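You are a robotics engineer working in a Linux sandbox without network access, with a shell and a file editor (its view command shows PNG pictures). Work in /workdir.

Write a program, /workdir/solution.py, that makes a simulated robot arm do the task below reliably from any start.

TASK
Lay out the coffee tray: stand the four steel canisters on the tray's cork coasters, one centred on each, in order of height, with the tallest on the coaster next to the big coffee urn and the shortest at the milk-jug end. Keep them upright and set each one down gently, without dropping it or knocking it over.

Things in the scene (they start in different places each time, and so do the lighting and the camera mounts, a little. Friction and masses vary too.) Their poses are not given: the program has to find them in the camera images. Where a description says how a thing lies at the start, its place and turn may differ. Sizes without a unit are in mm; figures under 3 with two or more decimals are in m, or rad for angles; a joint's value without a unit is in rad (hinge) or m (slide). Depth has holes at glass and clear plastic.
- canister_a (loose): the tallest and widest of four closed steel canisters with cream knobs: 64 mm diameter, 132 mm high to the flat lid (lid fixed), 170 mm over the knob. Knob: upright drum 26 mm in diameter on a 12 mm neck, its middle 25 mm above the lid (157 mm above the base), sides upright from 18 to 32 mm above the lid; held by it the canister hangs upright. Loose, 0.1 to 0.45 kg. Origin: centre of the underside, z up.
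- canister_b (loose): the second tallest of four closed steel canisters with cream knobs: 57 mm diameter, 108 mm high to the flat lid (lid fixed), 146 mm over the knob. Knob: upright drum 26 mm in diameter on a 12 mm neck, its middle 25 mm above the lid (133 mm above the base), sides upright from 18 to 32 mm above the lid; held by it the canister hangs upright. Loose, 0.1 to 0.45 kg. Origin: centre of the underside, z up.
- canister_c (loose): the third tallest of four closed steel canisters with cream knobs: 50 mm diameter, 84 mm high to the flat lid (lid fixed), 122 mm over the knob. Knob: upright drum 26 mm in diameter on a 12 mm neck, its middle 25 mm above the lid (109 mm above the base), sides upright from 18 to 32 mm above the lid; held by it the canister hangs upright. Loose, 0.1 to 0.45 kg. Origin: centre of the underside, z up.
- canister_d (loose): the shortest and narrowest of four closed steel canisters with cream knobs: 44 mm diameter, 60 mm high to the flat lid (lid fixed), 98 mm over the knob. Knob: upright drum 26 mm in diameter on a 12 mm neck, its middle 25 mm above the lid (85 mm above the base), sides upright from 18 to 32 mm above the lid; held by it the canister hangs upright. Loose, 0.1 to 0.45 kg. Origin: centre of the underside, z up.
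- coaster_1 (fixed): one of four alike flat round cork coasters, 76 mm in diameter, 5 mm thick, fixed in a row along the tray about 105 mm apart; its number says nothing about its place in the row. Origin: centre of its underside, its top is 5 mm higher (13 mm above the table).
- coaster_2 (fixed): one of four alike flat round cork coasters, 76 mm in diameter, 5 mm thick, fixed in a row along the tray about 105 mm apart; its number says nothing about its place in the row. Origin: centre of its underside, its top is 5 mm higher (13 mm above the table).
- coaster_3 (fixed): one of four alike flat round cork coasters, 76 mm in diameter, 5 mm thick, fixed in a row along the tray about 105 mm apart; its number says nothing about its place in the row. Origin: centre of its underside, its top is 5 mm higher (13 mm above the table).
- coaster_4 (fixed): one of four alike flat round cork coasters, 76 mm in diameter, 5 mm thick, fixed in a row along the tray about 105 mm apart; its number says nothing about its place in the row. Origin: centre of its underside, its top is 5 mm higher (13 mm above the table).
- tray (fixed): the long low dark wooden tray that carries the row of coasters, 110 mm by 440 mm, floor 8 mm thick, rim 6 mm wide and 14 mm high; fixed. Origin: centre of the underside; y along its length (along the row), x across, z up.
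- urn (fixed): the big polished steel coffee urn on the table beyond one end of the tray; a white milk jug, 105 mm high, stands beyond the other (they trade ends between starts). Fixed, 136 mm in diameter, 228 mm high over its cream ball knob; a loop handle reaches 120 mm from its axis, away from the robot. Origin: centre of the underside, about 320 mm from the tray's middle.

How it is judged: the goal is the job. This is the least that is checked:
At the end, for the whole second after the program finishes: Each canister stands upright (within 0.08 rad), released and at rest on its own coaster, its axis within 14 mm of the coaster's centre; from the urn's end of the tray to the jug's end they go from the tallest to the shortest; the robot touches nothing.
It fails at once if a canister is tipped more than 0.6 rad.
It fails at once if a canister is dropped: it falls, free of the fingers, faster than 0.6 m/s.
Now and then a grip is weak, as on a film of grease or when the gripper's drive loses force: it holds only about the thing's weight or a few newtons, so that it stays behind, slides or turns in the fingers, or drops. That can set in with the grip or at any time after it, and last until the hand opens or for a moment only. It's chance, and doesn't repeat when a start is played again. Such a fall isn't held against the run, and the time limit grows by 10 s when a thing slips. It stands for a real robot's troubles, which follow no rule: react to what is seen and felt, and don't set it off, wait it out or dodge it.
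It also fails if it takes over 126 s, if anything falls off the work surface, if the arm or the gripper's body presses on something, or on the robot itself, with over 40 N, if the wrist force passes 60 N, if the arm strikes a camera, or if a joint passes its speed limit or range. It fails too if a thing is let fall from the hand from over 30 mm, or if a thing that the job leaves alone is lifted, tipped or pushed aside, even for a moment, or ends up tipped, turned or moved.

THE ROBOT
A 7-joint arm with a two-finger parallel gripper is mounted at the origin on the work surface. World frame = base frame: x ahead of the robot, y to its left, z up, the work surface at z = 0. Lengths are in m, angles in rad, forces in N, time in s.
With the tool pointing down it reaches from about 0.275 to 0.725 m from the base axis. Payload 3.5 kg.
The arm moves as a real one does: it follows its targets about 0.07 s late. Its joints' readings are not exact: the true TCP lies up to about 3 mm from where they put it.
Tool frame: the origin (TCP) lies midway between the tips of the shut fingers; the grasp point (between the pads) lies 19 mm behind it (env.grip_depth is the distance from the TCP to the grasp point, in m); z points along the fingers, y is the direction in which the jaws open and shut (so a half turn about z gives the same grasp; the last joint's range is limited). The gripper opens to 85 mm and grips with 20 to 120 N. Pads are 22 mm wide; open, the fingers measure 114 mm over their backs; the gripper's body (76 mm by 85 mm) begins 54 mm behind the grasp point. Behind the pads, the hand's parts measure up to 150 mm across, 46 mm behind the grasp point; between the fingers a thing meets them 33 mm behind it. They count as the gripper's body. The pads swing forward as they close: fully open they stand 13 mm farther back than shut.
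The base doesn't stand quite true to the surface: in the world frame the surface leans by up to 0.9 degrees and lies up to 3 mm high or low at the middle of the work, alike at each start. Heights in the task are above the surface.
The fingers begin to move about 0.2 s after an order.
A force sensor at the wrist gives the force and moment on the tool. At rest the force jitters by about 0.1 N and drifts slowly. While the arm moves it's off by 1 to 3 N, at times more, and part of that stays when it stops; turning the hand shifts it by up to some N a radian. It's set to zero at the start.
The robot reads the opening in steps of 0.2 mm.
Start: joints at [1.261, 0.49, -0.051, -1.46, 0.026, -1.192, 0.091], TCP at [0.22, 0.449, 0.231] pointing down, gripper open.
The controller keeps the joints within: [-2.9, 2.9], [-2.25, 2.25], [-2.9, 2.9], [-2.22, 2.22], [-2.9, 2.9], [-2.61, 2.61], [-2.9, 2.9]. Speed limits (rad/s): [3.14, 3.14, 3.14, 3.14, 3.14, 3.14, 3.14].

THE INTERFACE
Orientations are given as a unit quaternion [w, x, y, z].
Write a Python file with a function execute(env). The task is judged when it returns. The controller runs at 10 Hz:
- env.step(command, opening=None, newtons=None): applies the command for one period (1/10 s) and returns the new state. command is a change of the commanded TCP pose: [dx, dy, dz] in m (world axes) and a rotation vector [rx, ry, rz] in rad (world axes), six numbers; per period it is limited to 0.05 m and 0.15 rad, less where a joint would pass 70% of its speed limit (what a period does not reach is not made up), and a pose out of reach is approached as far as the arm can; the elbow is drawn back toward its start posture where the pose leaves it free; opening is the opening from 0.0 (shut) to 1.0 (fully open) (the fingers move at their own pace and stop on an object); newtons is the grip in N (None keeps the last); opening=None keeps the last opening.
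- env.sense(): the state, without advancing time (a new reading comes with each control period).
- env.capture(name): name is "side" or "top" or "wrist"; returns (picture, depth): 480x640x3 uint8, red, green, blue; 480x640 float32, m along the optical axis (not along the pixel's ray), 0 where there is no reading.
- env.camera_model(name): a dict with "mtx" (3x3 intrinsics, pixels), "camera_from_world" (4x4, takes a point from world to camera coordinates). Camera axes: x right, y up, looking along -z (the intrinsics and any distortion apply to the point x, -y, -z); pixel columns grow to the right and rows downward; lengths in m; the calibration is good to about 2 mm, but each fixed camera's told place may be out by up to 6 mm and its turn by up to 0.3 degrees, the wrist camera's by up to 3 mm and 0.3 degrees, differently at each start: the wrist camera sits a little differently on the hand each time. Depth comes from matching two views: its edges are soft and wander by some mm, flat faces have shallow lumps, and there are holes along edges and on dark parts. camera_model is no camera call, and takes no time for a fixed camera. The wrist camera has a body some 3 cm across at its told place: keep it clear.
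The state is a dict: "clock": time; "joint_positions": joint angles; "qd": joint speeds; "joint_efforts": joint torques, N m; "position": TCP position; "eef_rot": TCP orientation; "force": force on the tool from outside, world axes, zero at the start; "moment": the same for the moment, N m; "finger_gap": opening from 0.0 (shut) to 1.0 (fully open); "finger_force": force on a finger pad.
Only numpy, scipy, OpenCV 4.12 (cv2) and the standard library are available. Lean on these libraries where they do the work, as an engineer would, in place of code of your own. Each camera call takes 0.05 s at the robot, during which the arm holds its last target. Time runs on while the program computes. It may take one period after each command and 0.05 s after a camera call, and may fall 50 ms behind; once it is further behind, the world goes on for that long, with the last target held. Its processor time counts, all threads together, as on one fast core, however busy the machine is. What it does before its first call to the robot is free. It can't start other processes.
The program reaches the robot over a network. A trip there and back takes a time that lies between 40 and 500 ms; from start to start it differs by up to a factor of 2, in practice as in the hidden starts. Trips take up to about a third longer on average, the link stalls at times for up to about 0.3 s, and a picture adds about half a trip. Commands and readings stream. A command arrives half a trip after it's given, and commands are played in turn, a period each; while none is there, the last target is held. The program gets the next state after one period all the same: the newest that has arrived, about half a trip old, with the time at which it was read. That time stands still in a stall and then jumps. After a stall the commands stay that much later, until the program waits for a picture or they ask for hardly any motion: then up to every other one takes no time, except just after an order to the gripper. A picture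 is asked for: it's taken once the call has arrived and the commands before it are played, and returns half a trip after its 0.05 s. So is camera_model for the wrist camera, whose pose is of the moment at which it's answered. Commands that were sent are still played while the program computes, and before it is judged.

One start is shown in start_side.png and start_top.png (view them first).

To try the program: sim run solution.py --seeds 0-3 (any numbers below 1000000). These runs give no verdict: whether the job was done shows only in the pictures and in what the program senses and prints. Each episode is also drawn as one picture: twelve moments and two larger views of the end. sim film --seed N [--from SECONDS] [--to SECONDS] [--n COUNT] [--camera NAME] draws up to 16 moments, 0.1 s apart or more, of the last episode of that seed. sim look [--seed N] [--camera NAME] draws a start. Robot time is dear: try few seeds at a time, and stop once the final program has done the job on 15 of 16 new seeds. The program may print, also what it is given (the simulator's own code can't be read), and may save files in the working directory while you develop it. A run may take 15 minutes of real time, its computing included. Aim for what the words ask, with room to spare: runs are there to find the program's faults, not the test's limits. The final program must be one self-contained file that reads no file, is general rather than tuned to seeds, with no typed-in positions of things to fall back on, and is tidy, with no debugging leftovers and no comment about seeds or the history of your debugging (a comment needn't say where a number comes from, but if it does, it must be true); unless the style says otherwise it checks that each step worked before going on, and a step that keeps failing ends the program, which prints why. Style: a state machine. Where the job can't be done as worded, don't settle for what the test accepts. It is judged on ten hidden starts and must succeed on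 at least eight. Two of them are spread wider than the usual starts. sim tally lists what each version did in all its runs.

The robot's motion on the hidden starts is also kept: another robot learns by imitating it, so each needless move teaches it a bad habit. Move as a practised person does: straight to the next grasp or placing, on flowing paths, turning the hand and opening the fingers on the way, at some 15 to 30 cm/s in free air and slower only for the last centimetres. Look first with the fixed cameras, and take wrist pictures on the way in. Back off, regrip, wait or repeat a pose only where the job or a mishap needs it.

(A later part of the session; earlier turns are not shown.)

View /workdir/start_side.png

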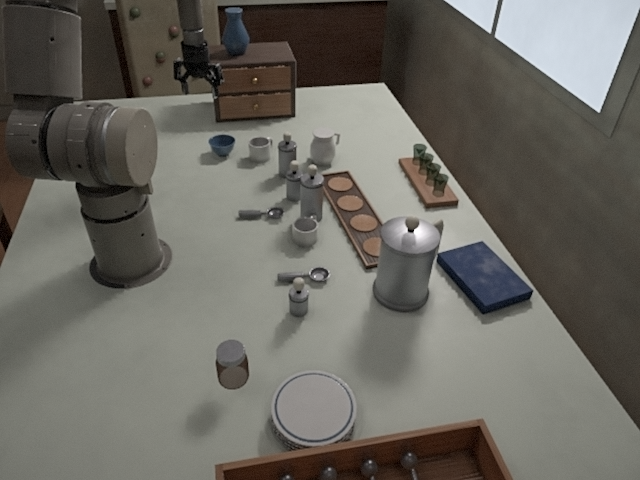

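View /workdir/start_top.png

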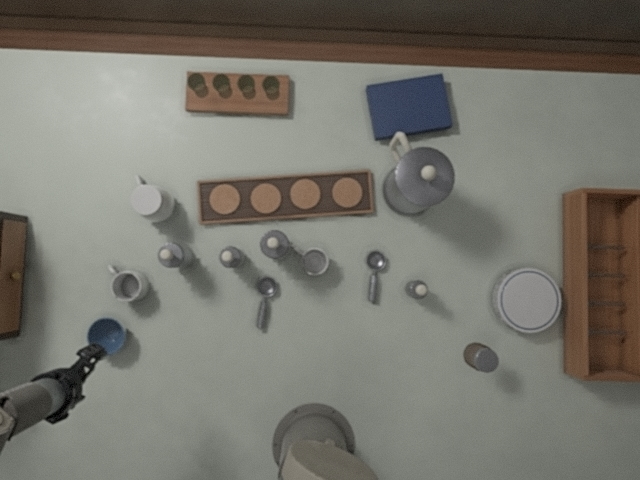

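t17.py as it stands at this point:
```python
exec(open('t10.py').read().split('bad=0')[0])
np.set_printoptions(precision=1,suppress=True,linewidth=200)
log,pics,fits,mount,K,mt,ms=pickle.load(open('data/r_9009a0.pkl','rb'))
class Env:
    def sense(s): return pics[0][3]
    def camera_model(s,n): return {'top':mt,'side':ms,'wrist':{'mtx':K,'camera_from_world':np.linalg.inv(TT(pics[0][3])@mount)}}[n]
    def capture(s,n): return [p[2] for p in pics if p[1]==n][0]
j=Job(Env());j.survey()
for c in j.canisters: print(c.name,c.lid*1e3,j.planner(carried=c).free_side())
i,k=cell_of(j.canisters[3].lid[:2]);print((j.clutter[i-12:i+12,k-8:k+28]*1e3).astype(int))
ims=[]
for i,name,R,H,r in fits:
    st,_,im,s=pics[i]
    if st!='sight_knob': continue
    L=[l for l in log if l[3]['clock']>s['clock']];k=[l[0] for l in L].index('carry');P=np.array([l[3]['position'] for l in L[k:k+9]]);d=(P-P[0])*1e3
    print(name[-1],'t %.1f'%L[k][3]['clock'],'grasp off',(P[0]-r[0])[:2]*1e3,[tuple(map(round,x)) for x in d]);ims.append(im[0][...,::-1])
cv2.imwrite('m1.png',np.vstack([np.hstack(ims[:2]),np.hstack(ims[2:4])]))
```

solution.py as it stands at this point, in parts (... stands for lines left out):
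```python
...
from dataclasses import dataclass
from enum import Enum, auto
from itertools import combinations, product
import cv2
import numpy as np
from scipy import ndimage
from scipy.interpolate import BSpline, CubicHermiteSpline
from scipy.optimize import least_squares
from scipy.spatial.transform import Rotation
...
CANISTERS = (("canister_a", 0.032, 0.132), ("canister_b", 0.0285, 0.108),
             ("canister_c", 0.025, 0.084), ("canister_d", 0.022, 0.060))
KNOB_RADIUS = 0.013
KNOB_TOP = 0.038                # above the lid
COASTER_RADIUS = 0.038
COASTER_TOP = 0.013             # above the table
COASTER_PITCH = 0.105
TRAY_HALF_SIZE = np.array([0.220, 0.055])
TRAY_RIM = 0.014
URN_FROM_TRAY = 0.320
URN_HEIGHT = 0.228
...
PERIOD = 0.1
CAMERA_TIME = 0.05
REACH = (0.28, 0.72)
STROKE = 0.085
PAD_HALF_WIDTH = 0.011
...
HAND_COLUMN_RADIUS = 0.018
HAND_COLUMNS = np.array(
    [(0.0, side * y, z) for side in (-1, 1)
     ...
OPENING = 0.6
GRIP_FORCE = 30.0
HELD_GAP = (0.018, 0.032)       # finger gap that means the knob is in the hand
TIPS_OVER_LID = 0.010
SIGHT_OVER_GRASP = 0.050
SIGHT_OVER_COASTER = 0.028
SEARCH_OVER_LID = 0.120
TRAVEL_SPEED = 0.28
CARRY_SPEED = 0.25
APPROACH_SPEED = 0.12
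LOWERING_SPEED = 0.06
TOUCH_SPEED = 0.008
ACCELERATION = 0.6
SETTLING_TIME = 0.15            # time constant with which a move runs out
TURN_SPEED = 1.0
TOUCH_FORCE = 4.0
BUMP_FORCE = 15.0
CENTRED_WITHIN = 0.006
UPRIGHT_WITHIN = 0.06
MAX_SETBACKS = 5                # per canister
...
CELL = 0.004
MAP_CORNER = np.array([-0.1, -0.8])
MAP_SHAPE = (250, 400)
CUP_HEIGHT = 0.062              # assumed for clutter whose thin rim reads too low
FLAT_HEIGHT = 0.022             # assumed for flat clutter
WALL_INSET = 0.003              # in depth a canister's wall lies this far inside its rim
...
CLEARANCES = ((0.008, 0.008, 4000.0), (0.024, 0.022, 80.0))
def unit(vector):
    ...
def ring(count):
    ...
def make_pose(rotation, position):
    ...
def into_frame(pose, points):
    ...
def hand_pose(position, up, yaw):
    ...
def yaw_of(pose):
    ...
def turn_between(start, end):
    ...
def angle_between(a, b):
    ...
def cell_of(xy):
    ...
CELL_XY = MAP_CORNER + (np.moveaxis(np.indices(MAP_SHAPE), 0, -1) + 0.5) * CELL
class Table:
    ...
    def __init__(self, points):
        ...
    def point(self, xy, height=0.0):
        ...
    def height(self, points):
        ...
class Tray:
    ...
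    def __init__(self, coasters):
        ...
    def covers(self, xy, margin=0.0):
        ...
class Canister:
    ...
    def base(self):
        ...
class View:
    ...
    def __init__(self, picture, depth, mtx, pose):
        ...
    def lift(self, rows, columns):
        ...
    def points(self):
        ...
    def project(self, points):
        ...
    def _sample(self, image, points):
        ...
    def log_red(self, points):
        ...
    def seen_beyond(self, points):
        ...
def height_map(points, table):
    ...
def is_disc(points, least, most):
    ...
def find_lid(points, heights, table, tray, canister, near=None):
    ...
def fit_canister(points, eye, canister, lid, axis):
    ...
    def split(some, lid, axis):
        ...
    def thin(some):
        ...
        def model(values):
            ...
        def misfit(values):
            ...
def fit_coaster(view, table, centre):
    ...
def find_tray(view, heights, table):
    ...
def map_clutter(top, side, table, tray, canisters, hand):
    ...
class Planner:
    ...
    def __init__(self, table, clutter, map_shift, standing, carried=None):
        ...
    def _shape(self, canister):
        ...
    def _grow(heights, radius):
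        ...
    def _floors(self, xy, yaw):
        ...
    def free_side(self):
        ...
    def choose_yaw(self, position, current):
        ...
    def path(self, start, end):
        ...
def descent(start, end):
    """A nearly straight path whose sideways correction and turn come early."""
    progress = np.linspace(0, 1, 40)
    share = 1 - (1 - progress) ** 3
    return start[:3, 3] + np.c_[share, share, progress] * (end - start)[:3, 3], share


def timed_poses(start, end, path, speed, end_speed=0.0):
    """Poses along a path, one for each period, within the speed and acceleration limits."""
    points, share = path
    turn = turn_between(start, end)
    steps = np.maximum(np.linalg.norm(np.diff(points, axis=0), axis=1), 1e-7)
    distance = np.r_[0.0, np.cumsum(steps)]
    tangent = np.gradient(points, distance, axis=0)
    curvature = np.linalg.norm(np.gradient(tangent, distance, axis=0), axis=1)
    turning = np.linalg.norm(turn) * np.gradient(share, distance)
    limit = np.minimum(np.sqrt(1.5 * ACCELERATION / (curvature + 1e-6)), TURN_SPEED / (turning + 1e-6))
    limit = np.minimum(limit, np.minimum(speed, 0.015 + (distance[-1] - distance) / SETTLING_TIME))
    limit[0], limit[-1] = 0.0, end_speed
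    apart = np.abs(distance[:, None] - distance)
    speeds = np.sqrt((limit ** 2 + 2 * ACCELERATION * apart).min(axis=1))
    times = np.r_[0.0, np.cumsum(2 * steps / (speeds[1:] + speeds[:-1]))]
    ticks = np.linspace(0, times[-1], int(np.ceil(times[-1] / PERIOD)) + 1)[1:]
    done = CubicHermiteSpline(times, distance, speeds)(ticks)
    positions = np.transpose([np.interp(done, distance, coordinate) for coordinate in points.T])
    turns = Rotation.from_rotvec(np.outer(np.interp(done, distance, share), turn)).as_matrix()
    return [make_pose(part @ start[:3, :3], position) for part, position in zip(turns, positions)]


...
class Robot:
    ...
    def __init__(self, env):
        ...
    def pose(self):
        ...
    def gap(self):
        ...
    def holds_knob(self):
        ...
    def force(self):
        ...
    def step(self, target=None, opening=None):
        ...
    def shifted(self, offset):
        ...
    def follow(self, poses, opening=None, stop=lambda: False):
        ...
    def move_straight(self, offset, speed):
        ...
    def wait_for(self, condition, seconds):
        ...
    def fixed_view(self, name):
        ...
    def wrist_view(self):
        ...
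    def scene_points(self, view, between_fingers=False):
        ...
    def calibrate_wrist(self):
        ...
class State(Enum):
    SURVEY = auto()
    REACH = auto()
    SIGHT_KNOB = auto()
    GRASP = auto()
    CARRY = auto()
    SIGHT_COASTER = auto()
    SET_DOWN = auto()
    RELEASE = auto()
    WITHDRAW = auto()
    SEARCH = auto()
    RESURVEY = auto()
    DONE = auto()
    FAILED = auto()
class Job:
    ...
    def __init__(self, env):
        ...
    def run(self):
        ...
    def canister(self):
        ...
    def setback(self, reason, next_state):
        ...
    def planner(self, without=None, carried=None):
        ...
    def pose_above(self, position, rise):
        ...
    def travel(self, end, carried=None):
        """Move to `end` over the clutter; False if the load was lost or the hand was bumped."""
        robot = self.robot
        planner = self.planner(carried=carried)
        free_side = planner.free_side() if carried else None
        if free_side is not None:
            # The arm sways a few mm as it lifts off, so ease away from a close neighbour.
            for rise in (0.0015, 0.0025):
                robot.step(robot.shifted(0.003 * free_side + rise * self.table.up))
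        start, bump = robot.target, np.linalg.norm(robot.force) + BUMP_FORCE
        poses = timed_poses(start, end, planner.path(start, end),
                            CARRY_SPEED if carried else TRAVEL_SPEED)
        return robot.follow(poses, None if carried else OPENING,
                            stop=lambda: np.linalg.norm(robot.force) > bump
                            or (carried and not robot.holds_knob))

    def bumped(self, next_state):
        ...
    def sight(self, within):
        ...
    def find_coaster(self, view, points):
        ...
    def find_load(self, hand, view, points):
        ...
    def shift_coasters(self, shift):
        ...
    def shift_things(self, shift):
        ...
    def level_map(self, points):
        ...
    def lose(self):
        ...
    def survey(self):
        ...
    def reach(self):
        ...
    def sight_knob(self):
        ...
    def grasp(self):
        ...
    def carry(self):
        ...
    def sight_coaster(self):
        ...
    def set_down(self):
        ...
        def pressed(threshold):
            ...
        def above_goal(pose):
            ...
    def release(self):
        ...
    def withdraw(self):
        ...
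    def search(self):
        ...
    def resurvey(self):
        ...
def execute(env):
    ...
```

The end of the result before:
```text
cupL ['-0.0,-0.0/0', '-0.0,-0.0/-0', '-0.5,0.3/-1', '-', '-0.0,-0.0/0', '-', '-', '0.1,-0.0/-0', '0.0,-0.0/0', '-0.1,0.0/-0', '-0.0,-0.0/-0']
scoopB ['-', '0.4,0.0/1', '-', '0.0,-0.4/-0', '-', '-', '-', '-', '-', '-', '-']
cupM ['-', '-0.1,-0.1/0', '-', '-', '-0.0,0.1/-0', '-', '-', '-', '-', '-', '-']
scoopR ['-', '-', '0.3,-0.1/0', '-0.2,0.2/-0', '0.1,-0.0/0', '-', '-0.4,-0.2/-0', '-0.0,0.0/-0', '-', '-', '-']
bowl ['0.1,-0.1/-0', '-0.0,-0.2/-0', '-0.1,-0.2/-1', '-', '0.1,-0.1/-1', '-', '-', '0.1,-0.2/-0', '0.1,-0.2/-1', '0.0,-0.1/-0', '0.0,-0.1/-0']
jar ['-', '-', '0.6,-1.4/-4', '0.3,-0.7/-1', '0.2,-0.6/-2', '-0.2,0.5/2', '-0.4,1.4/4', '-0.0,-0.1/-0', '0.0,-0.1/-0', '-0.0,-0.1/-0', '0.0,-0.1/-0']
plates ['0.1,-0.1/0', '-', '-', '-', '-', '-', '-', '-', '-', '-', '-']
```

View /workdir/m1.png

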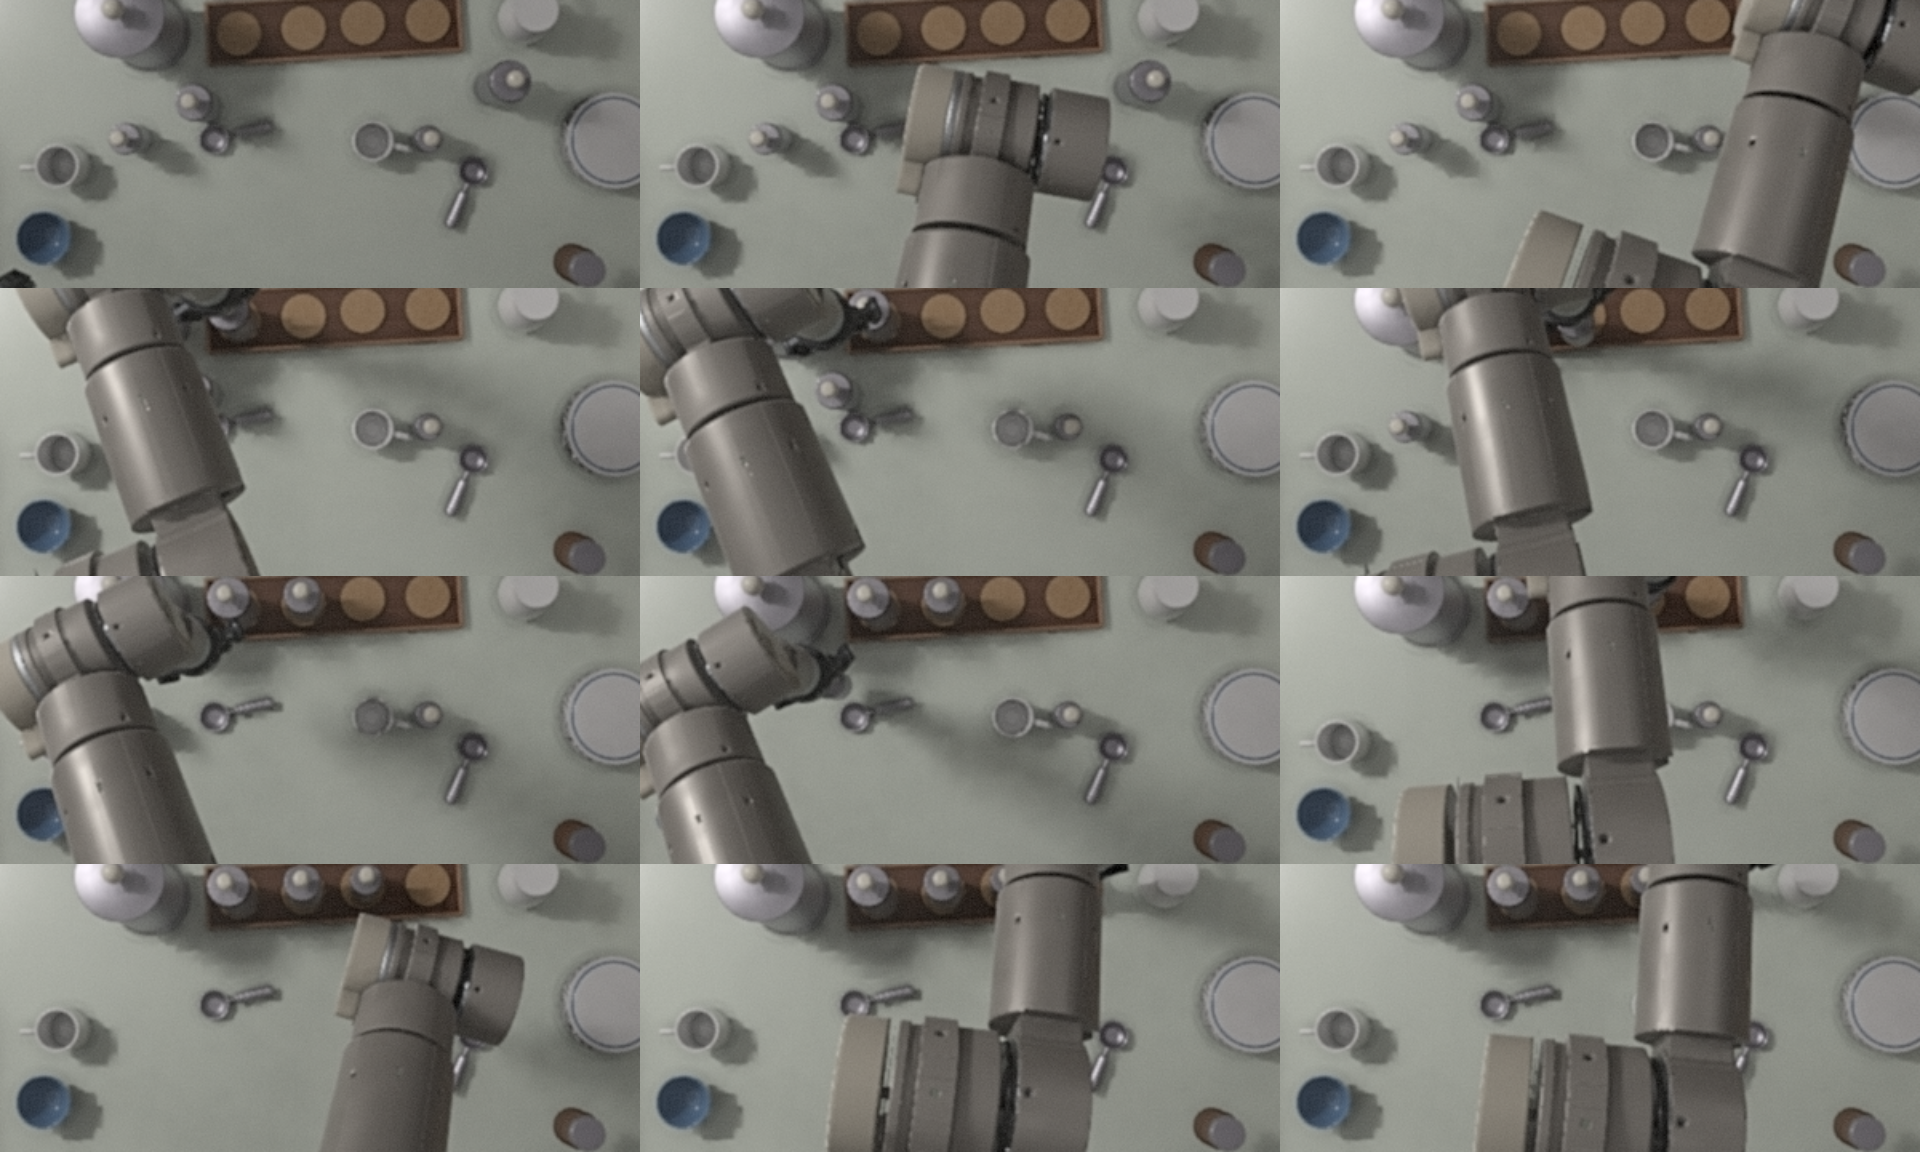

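```bash
cd /workdir; for s in 3002 4006 4007 4008 4009 4010; do sim film --seed $s --n 4 --camera side; done > f.txt; python3 - <<'E'
import cv2,numpy as np
out=[]
for l in open('/workdir/f.txt'):
    f=l.split()[-1];I=cv2.imread(f);g=lambda a:cv2.GaussianBlur(cv2.cvtColor(a,6).astype('f4'),(0,0),.7)
    hp=lambda a:(lambda L:L-cv2.GaussianBlur(L,(0,0),2.5))(np.log(g(a)+5))
    a,b=hp(I[:450,:600]),hp(I[450:,600:]);im=np.clip(128+np.dstack([a,b,b])*500,0,255).astype('u1')
    im=cv2.resize(im[110:330,170:380],None,fx=3,fy=3,interpolation=cv2.INTER_CUBIC);cv2.putText(im,f[-8:-4],(5,25),0,1,(0,0,255),2);out.append(im)
cv2.imwrite('m1.png',np.vstack([np.hstack(out[i:i+3]) for i in(0,3)]))
E
```

View /workdir/m1.png

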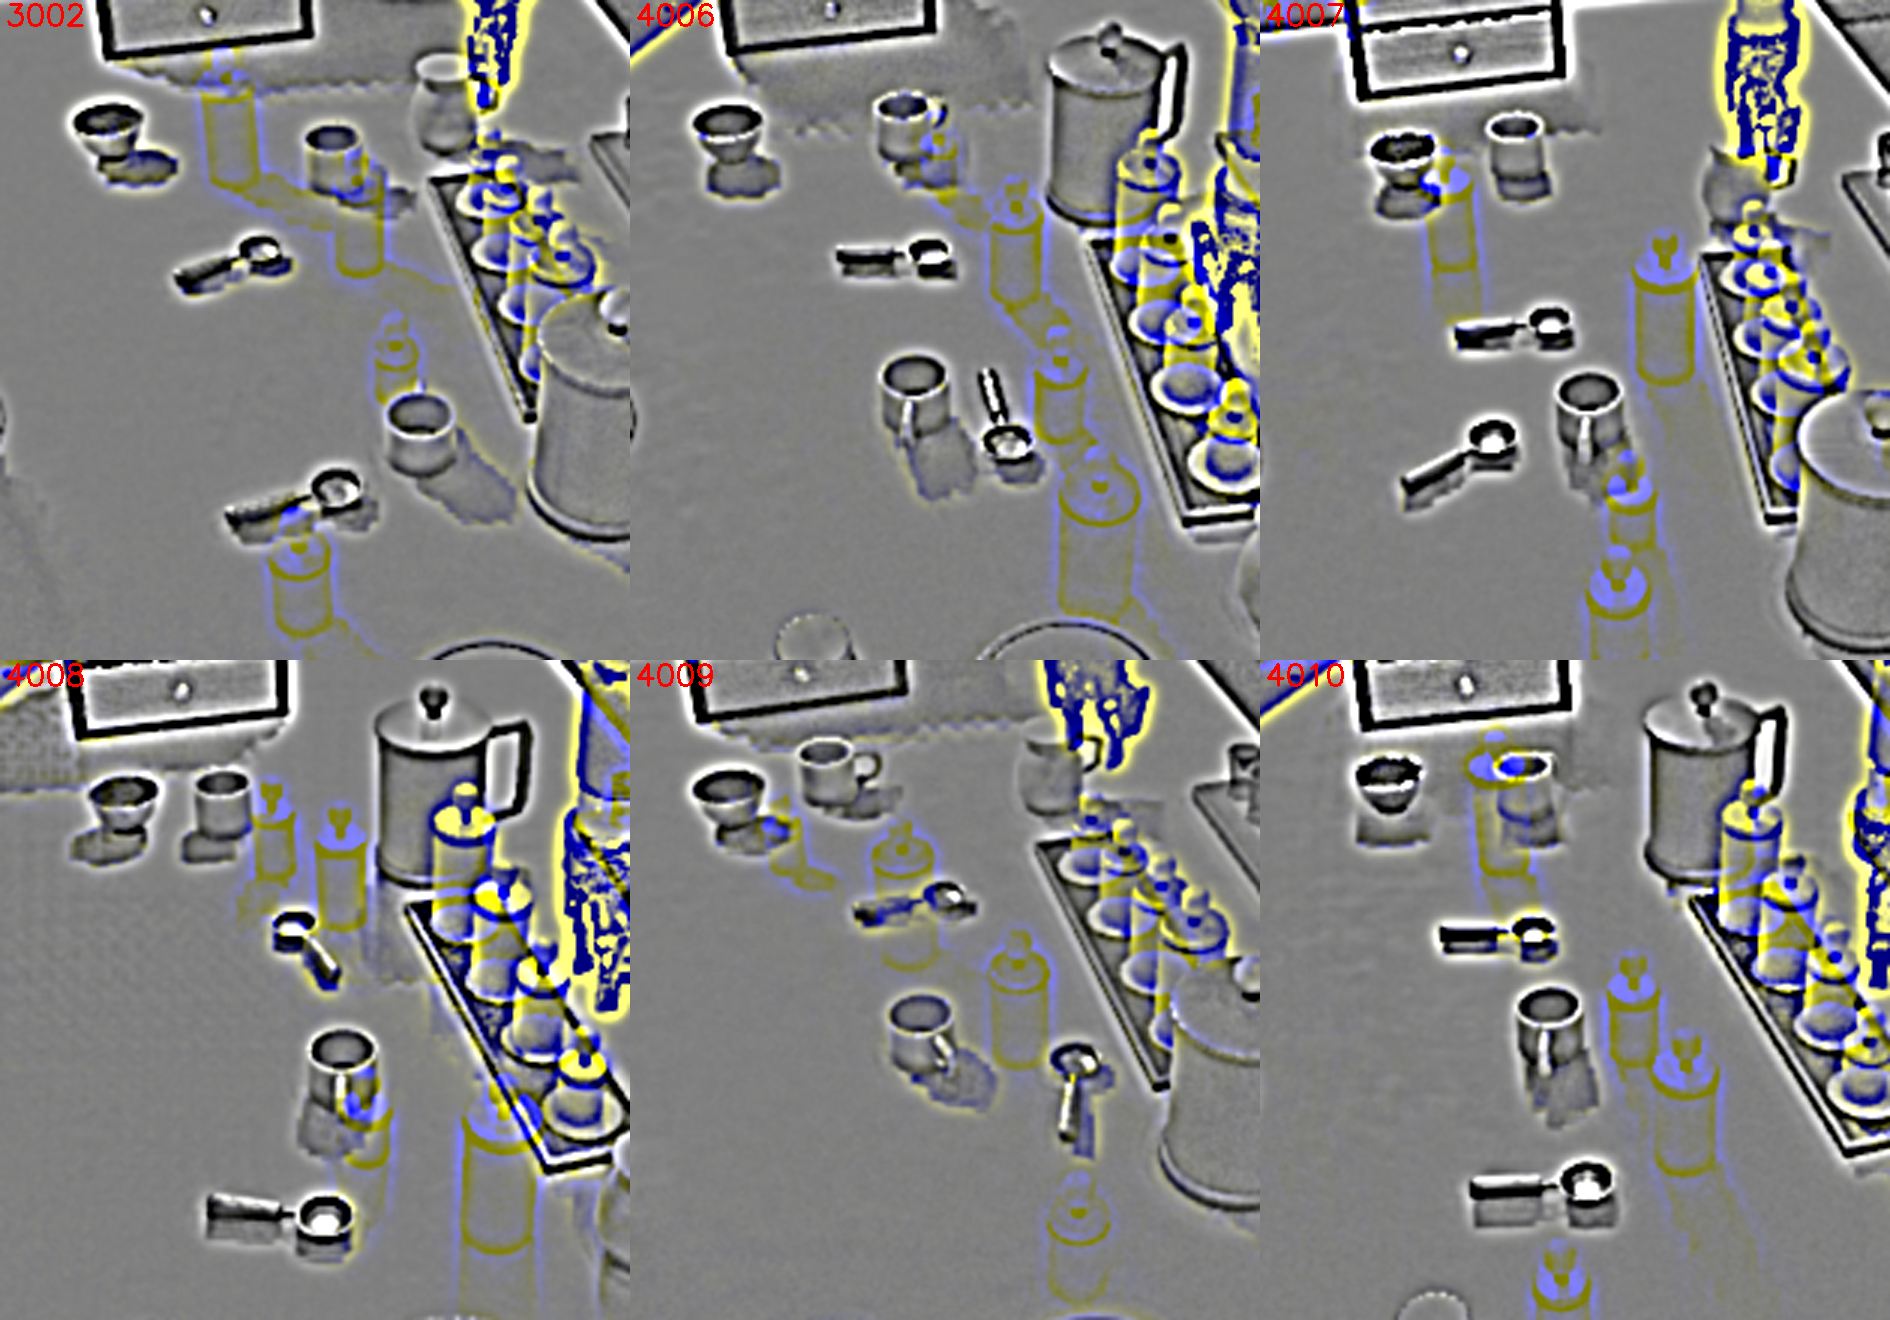

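```bash
cd /workdir; cat > idle.py <<'E'
def execute(env):
    for _ in range(330):
        env.step([0.0] * 6)
E
sim run idle.py --seeds 4008 >/dev/null; sim tally | tail -3; sim film --seed 4008 --n 4 --camera top
```

```text
version 12, dbg.py: 2 runs, on seeds 3002,4008; peak wrist force 16 N, highest fall 0 mm, largest shift of a thing to be left alone 3 mm
version 13, solution.py as it stands: 11 runs, on seeds 4000-4010; peak wrist force 16 N, highest fall 0 mm, largest shift of a thing to be left alone 3 mm
version 14, idle.py: 1 runs, on seeds 4008; peak wrist force 0 N, highest fall 0 mm, largest shift of a thing to be left alone 0 mm
picture: /workdir/pics/part_34_4008.png
```

```bash
cd /workdir; (cat dbg.py; echo "# single seed") > inj.py; sim run inj.py --seeds 4008 | grep -E "ran|slip"; sim tally | tail -1; python3 t17.py | tail -4; sim film --seed 4008 --from 12.2 --to 13.7 --n 16 --camera side;  sim film --seed 4008 --from 26.9 --to 28.4 --n 16 --camera wrist; sim film --seed 4008 --from 12.2 --to 13.7 --n 16 --camera wrist; sim film --seed 4008 --n 4 --camera side
```

```text
seed 4008: ran (33.45 s, 0.45 s of it while the program computed)
version 15, inj.py: 1 runs, on seeds 4008; peak wrist force 18 N, highest fall 0 mm, largest shift of a thing to be left alone 3 mm
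a t 5.5 grasp off [-0.  -0.5] [(0, 0, 0), (0, 0, 3), (-2, 1, 11), (0, 0, 27), (1, 2, 45), (3, 10, 56), (9, 28, 61), (14, 53, 62), (20, 79, 62)]
b t 12.9 grasp off [ 0.3 -0.2] [(0, 0, 0), (-1, -1, 0), (-3, -2, 8), (-1, -1, 24), (0, -2, 42), (2, -7, 55), (5, -19, 59), (8, -39, 60), (15, -63, 58)]
c t 19.9 grasp off [ 0.3 -0.5] [(0, 0, 0), (-2, -1, 0), (-3, -2, 7), (-1, -1, 24), (1, -3, 40), (6, -9, 54), (7, -13, 55), (15, -30, 58), (25, -53, 60)]
d t 27.6 grasp off [ 0.4 -0.4] [(0, 0, 0), (-1, -2, 0), (-1, -5, 2), (0, -6, 4), (-1, -6, 9), (1, -5, 20), (3, -5, 36), (9, -7, 48), (21, -7, 53)]
picture: /workdir/pics/part_35_4008.png
picture: /workdir/pics/part_36_4008.png
picture: /workdir/pics/part_37_4008.png
picture: /workdir/pics/part_38_4008.png
```

View /workdir/pics/part_36_4008.png

View /workdir/pics/part_37_4008.png

```bash
cd /workdir; python3 - <<'E'
import cv2,numpy as np
I=cv2.imread('pics/part_38_4008.png')
F=[I[y:y+450,x:x+600] for y in(0,450) for x in(0,600)]
cv2.imwrite('m1.png',np.vstack([np.hstack([cv2.resize(f[y:y+60,x:x+70],None,fx=7,fy=7,interpolation=cv2.INTER_CUBIC) for f in F]) for x,y in((240,175),(250,225),(230,270))]))
E
```

View /workdir/m1.png

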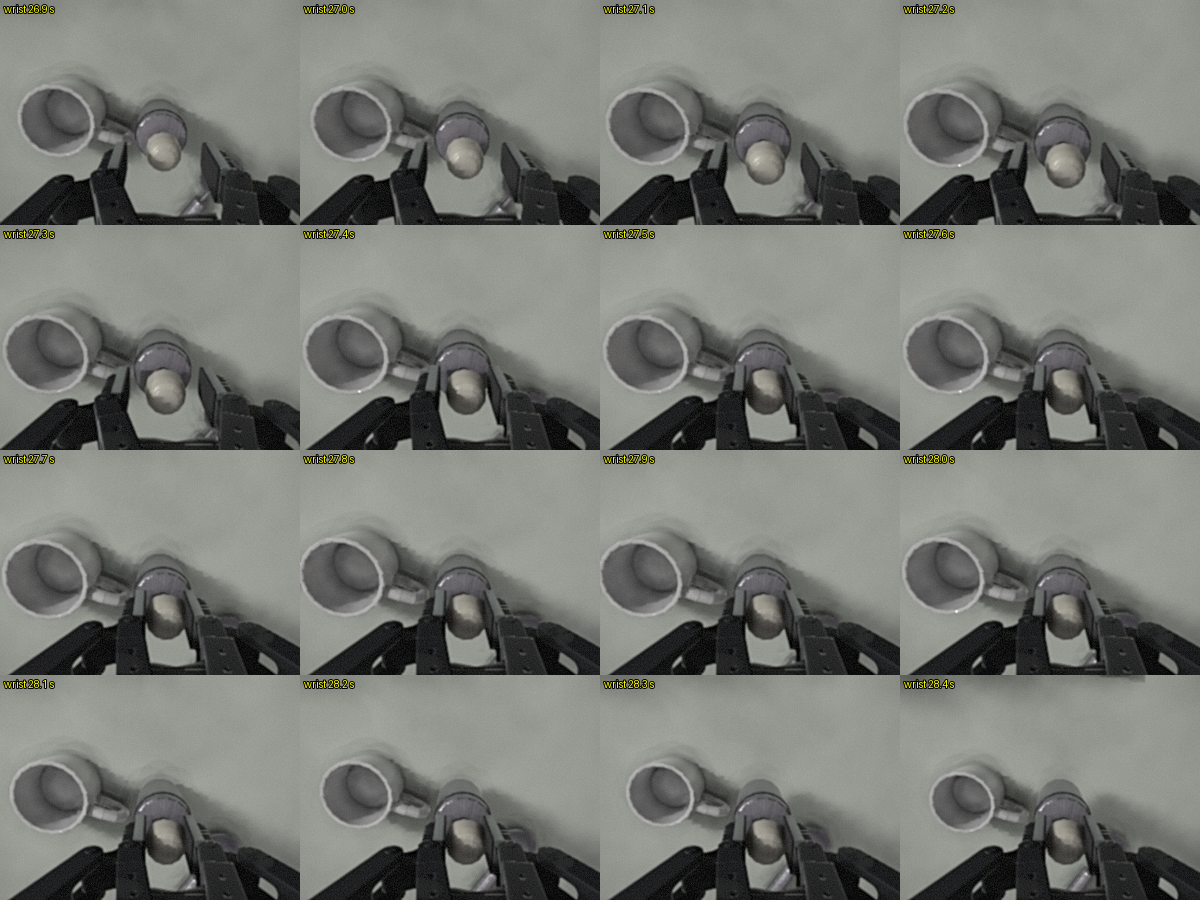

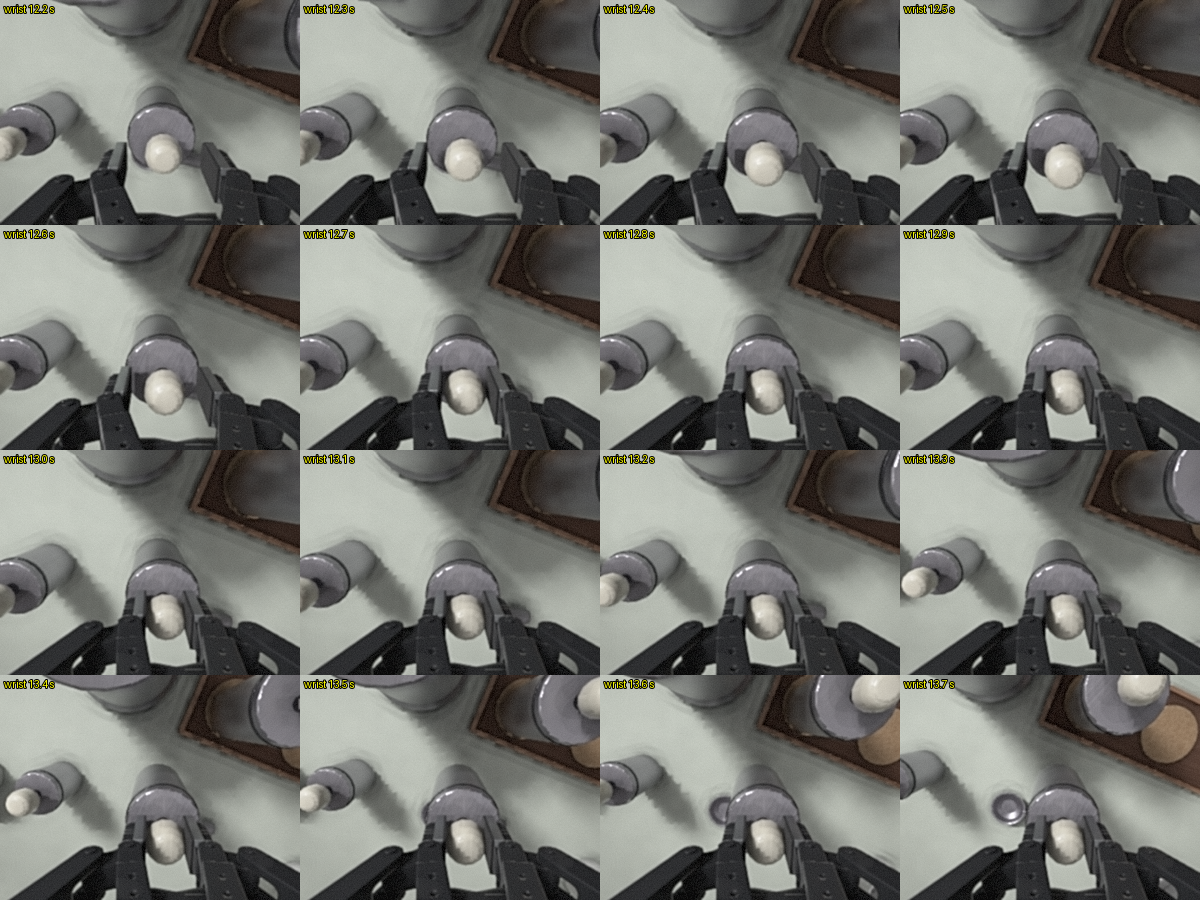

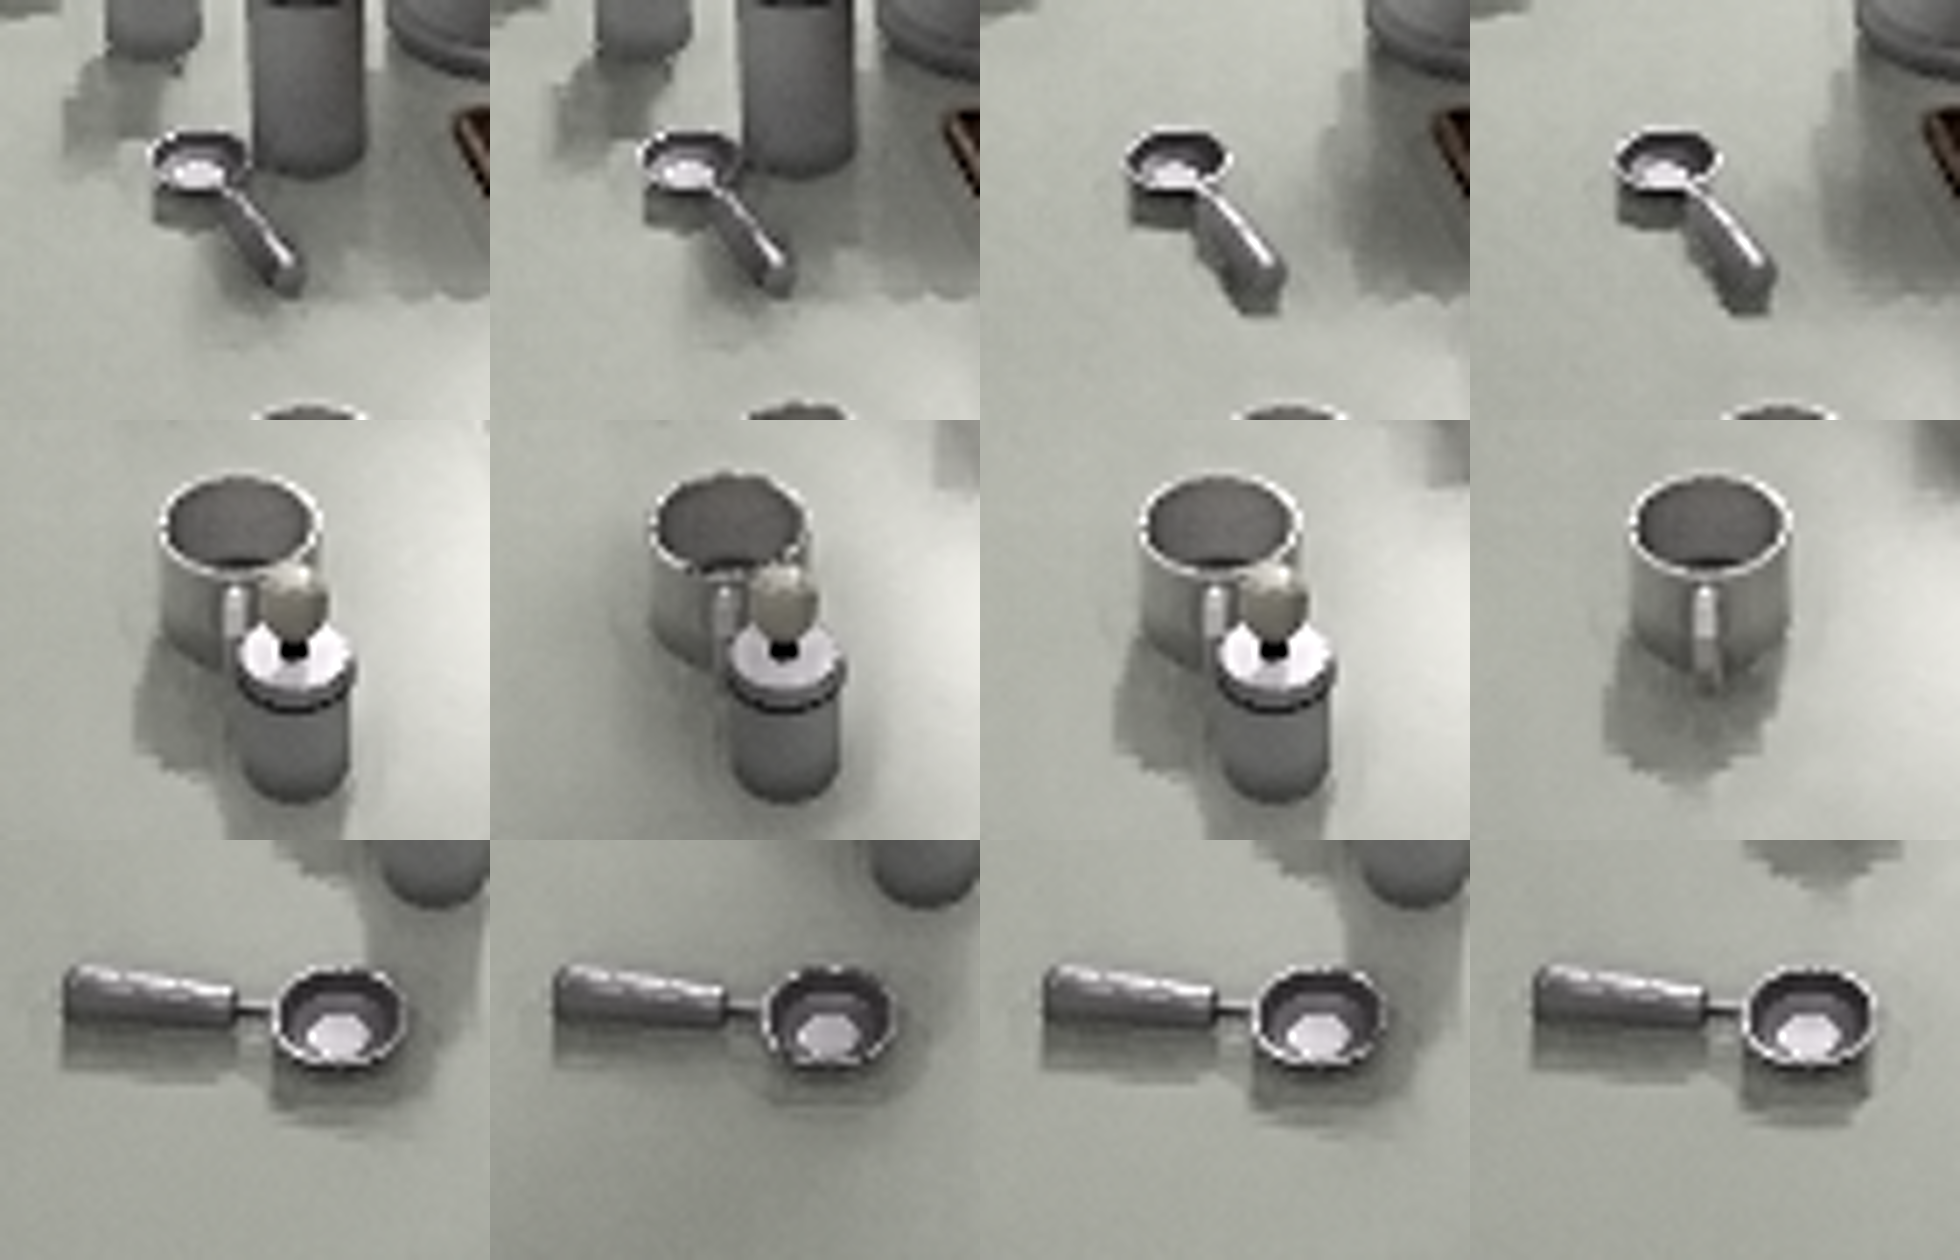

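```bash
cd /workdir; python3 - <<'E'
s=open('solution.py').read()
def rep(a,b):
    global s
    assert s.count(a)==1,a
    s=s.replace(a,b)
rep("def timed_poses(start, end, path, speed, end_speed=0.0):","def timed_poses(start, end, path, speed, end_speed=0.0, lift_off=False):")
rep("    limit[0], limit[-1] = 0.0, end_speed\n","""    if lift_off:
        first = distance < LIFT_OFF_DISTANCE
        limit[first] = np.minimum(limit[first], np.sqrt(2 * LIFT_OFF_ACCELERATION * distance[first]))
    limit[0], limit[-1] = 0.0, end_speed
""")
rep("SETTLING_TIME = 0.15 ","LIFT_OFF_ACCELERATION = 0.18    # a sharper start makes the arm sway\nLIFT_OFF_DISTANCE = 0.018\nSETTLING_TIME = 0.15 ")
rep("CARRY_SPEED if carried else TRAVEL_SPEED)","CARRY_SPEED if carried else TRAVEL_SPEED, lift_off=carried is not None)")
rep("# The arm sways a few mm as it lifts off, so ease away from a close neighbour.","# Ease away from a close neighbour, so that the load cannot brush it on the way up.")
rep("for rise in (0.0015, 0.0025):","for rise in (0.0005, 0.001):")
open('solution.py','w').write(s)
E
sh mkdbg.sh; sim run dbg.py --seeds 4008 | grep -E "ran|slip|Done"; sim tally | tail -2; python3 t17.py | tail -4
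```

```text
seed 4008: ran (34.35 s, 0.45 s of it while the program computed)
    Done: all four canisters stand on their coasters.
version 16, dbg.py: 1 runs, on seeds 4008; peak wrist force 11 N, highest fall 0 mm, largest shift of a thing to be left alone 0 mm
The program as it stands hasn't run.
a t 5.5 grasp off [-0.3 -0.2] [(0, 0, 0), (0, 0, 1), (0, 0, 4), (-1, 0, 7), (0, 0, 14), (0, 0, 23), (0, 2, 39), (2, 6, 53), (7, 20, 60)]
b t 13.3 grasp off [ 0.1 -0.3] [(0, 0, 0), (0, 0, 0), (-2, -1, 0), (-2, -1, 5), (-1, -1, 12), (-1, -1, 24), (-1, -2, 39), (2, -6, 54), (4, -17, 60)]
c t 20.6 grasp off [ 0.3 -0.4] [(0, 0, 0), (0, 0, 0), (-2, -1, 0), (-1, -1, 5), (-1, -1, 12), (-1, -1, 23), (0, -2, 38), (5, -8, 52), (11, -20, 58)]
d t 28.3 grasp off [ 0.4 -0.7] [(0, 0, 0), (0, -1, 0), (0, -4, 0), (1, -6, 1), (0, -5, 2), (0, -6, 6), (1, -6, 12), (2, -5, 19), (2, -5, 31)]
```

```bash
cd /workdir; sim run solution.py --seeds 5000-5007 | grep -v -E "printed|drawn"; sim tally | tail -1
```

```text
seed 5000: ran (31.05 s, 0.3 s of it while the program computed)
  peaks (forces smoothed over 0.04 s; joint_speed as a share of its limit): {'wrist_N': 12.24, 'joint_speed': 0.35}
    Done: all four canisters stand on their coasters.
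seed 5001: ran (33.28 s, 0.33 s of it while the program computed)
  peaks (forces smoothed over 0.04 s; joint_speed as a share of its limit): {'wrist_N': 16.88, 'joint_speed': 0.34}
    Done: all four canisters stand on their coasters.
seed 5002: ran (34.63 s, 0.3 s of it while the program computed)
  peaks (forces smoothed over 0.04 s; joint_speed as a share of its limit): {'wrist_N': 18.87, 'joint_speed': 0.28}
    Done: all four canisters stand on their coasters.
seed 5003: ran (33.64 s, 0.32 s of it while the program computed)
  peaks (forces smoothed over 0.04 s; joint_speed as a share of its limit): {'wrist_N': 12.05, 'joint_speed': 0.32}
    Done: all four canisters stand on their coasters.
seed 5004: ran (30.4 s, 0.28 s of it while the program computed)
  peaks (forces smoothed over 0.04 s; joint_speed as a share of its limit): {'wrist_N': 17.65, 'joint_speed': 0.35}
    Done: all four canisters stand on their coasters.
seed 5005: ran (32.79 s, 0.28 s of it while the program computed)
  peaks (forces smoothed over 0.04 s; joint_speed as a share of its limit): {'wrist_N': 12.95, 'joint_speed': 0.27}
    Done: all four canisters stand on their coasters.
seed 5006: ran (31.73 s, 0.29 s of it while the program computed)
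  peaks (forces smoothed over 0.04 s; joint_speed as a share of its limit): {'wrist_N': 8.77, 'joint_speed': 0.34}
    Done: all four canisters stand on their coasters.
seed 5007: ran (33.74 s, 0.21 s of it while the program computed)
  peaks (forces smoothed over 0.04 s; joint_speed as a share of its limit): {'wrist_N': 17.15, 'joint_speed': 0.37}
    Done: all four canisters stand on their coasters.
8 run
version 17, solution.py as it stands: 8 runs, on seeds 5000-5007; peak wrist force 19 N, highest fall 0 mm, largest shift of a thing to be left alone 0 mm
```

```bash
cd /workdir; sim run solution.py --seeds 5008-5015 | grep -v -E "printed|drawn"; sim tally | tail -1; python3 - <<'E'
import cv2,numpy as np,glob
o=[]
for s in range(5000,5016):
    I=cv2.imread(glob.glob(f'/workdir/pics/film_*_{s}.png')[0]);a=cv2.resize(I[450:675,900:1200][40:170,110:250],None,fx=1.7,fy=1.7,interpolation=cv2.INTER_CUBIC)
    b=cv2.resize(I[675:,:600],(295,a.shape[0]));im=np.hstack([a,b]);cv2.putText(im,str(s),(5,20),0,.7,(0,0,255),2);o.append(im)
cv2.imwrite('/workdir/m1.png',np.vstack([np.hstack(o[i:i+4]) for i in range(0,16,4)]))
E
```

View /workdir/m1.png

```text
seed 5008: ran (30.9 s, 0.33 s of it while the program computed)
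  peaks (forces smoothed over 0.04 s; joint_speed as a share of its limit): {'wrist_N': 14.98, 'joint_speed': 0.34}
    Done: all four canisters stand on their coasters.
seed 5009: ran (37.55 s, 0.29 s of it while the program computed)
  peaks (forces smoothed over 0.04 s; joint_speed as a share of its limit): {'wrist_N': 16.4, 'joint_speed': 0.27}
    29.0 s, canister_d: it slipped out of the fingers; trying again.
    Done: all four canisters stand on their coasters.
seed 5010: ran (34.21 s, 0.36 s of it while the program computed)
  peaks (forces smoothed over 0.04 s; joint_speed as a share of its limit): {'wrist_N': 20.95, 'joint_speed': 0.24}
    Done: all four canisters stand on their coasters.
seed 5011: ran (37.01 s, 0.28 s of it while the program computed)
  peaks (forces smoothed over 0.04 s; joint_speed as a share of its limit): {'wrist_N': 11.86, 'joint_speed': 0.3}
    13.3 s, canister_b: it slipped out of the fingers; trying again.
    Done: all four canisters stand on their coasters.
seed 5012: ran (33.5 s, 0.33 s of it while the program computed)
  peaks (forces smoothed over 0.04 s; joint_speed as a share of its limit): {'wrist_N': 20.97, 'joint_speed': 0.34}
    Done: all four canisters stand on their coasters.
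seed 5013: ran (36.88 s, 0.27 s of it while the program computed)
  peaks (forces smoothed over 0.04 s; joint_speed as a share of its limit): {'wrist_N': 19.43, 'joint_speed': 0.32}
    5.0 s, canister_a: it slipped out of the fingers; trying again.
    Done: all four canisters stand on their coasters.
seed 5014: ran (31.32 s, 0.33 s of it while the program computed)
  peaks (forces smoothed over 0.04 s; joint_speed as a share of its limit): {'wrist_N': 8.19, 'joint_speed': 0.33}
    Done: all four canisters stand on their coasters.
seed 5015: ran (35.58 s, 0.17 s of it while the program computed)
  peaks (forces smoothed over 0.04 s; joint_speed as a share of its limit): {'wrist_N': 16.35, 'joint_speed': 0.38}
    Done: all four canisters stand on their coasters.
8 run
version 17, solution.py as it stands: 16 runs, on seeds 5000-5015; peak wrist force 21 N, highest fall 0 mm, largest shift of a thing to be left alone 0 mm
```

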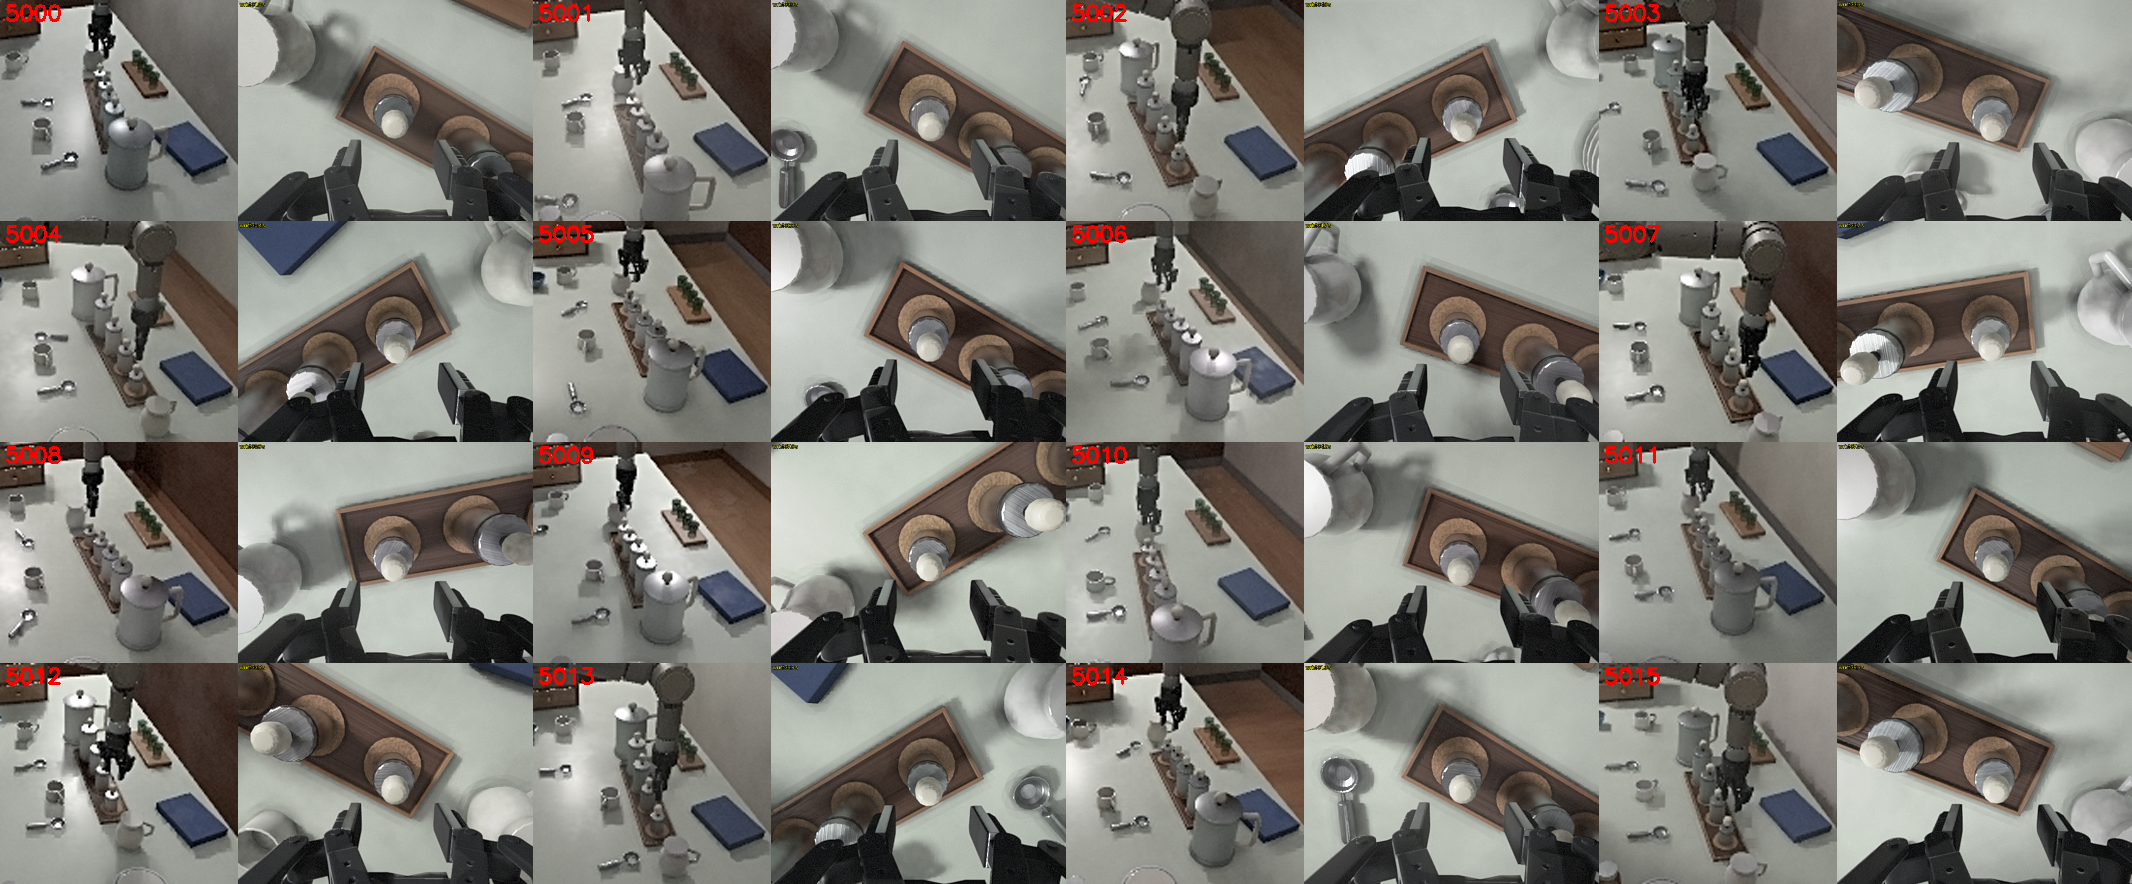

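```bash
cd /workdir; grep -n -i -E "seed|debug|pickle|open\(" solution.py; for n in $(grep -oE "^[A-Z_]+ =" solution.py | cut -d' ' -f1); do [ $(grep -c "\b$n\b" solution.py) -lt 2 ] && echo unused $n; done; grep -E "^(import|from)" solution.py; rm -rf data __pycache__ t[0-9]*.py an.py common.py dbg.py inj.py idle.py grab.py percep.py proto.py viz.py mkdbg.sh f.txt m[123].png; ls; wc -l solution.py; sim tally | tail -1
```

```text
from dataclasses import dataclass
from enum import Enum, auto
from itertools import combinations, product
import cv2
import numpy as np
from scipy import ndimage
from scipy.interpolate import BSpline, CubicHermiteSpline
from scipy.optimize import least_squares
from scipy.spatial.transform import Rotation
pics
solution.py
start_side.png
start_top.png
948 solution.py
version 17, solution.py as it stands: 16 runs, on seeds 5000-5015; peak wrist force 21 N, highest fall 0 mm, largest shift of a thing to be left alone 0 mm
```

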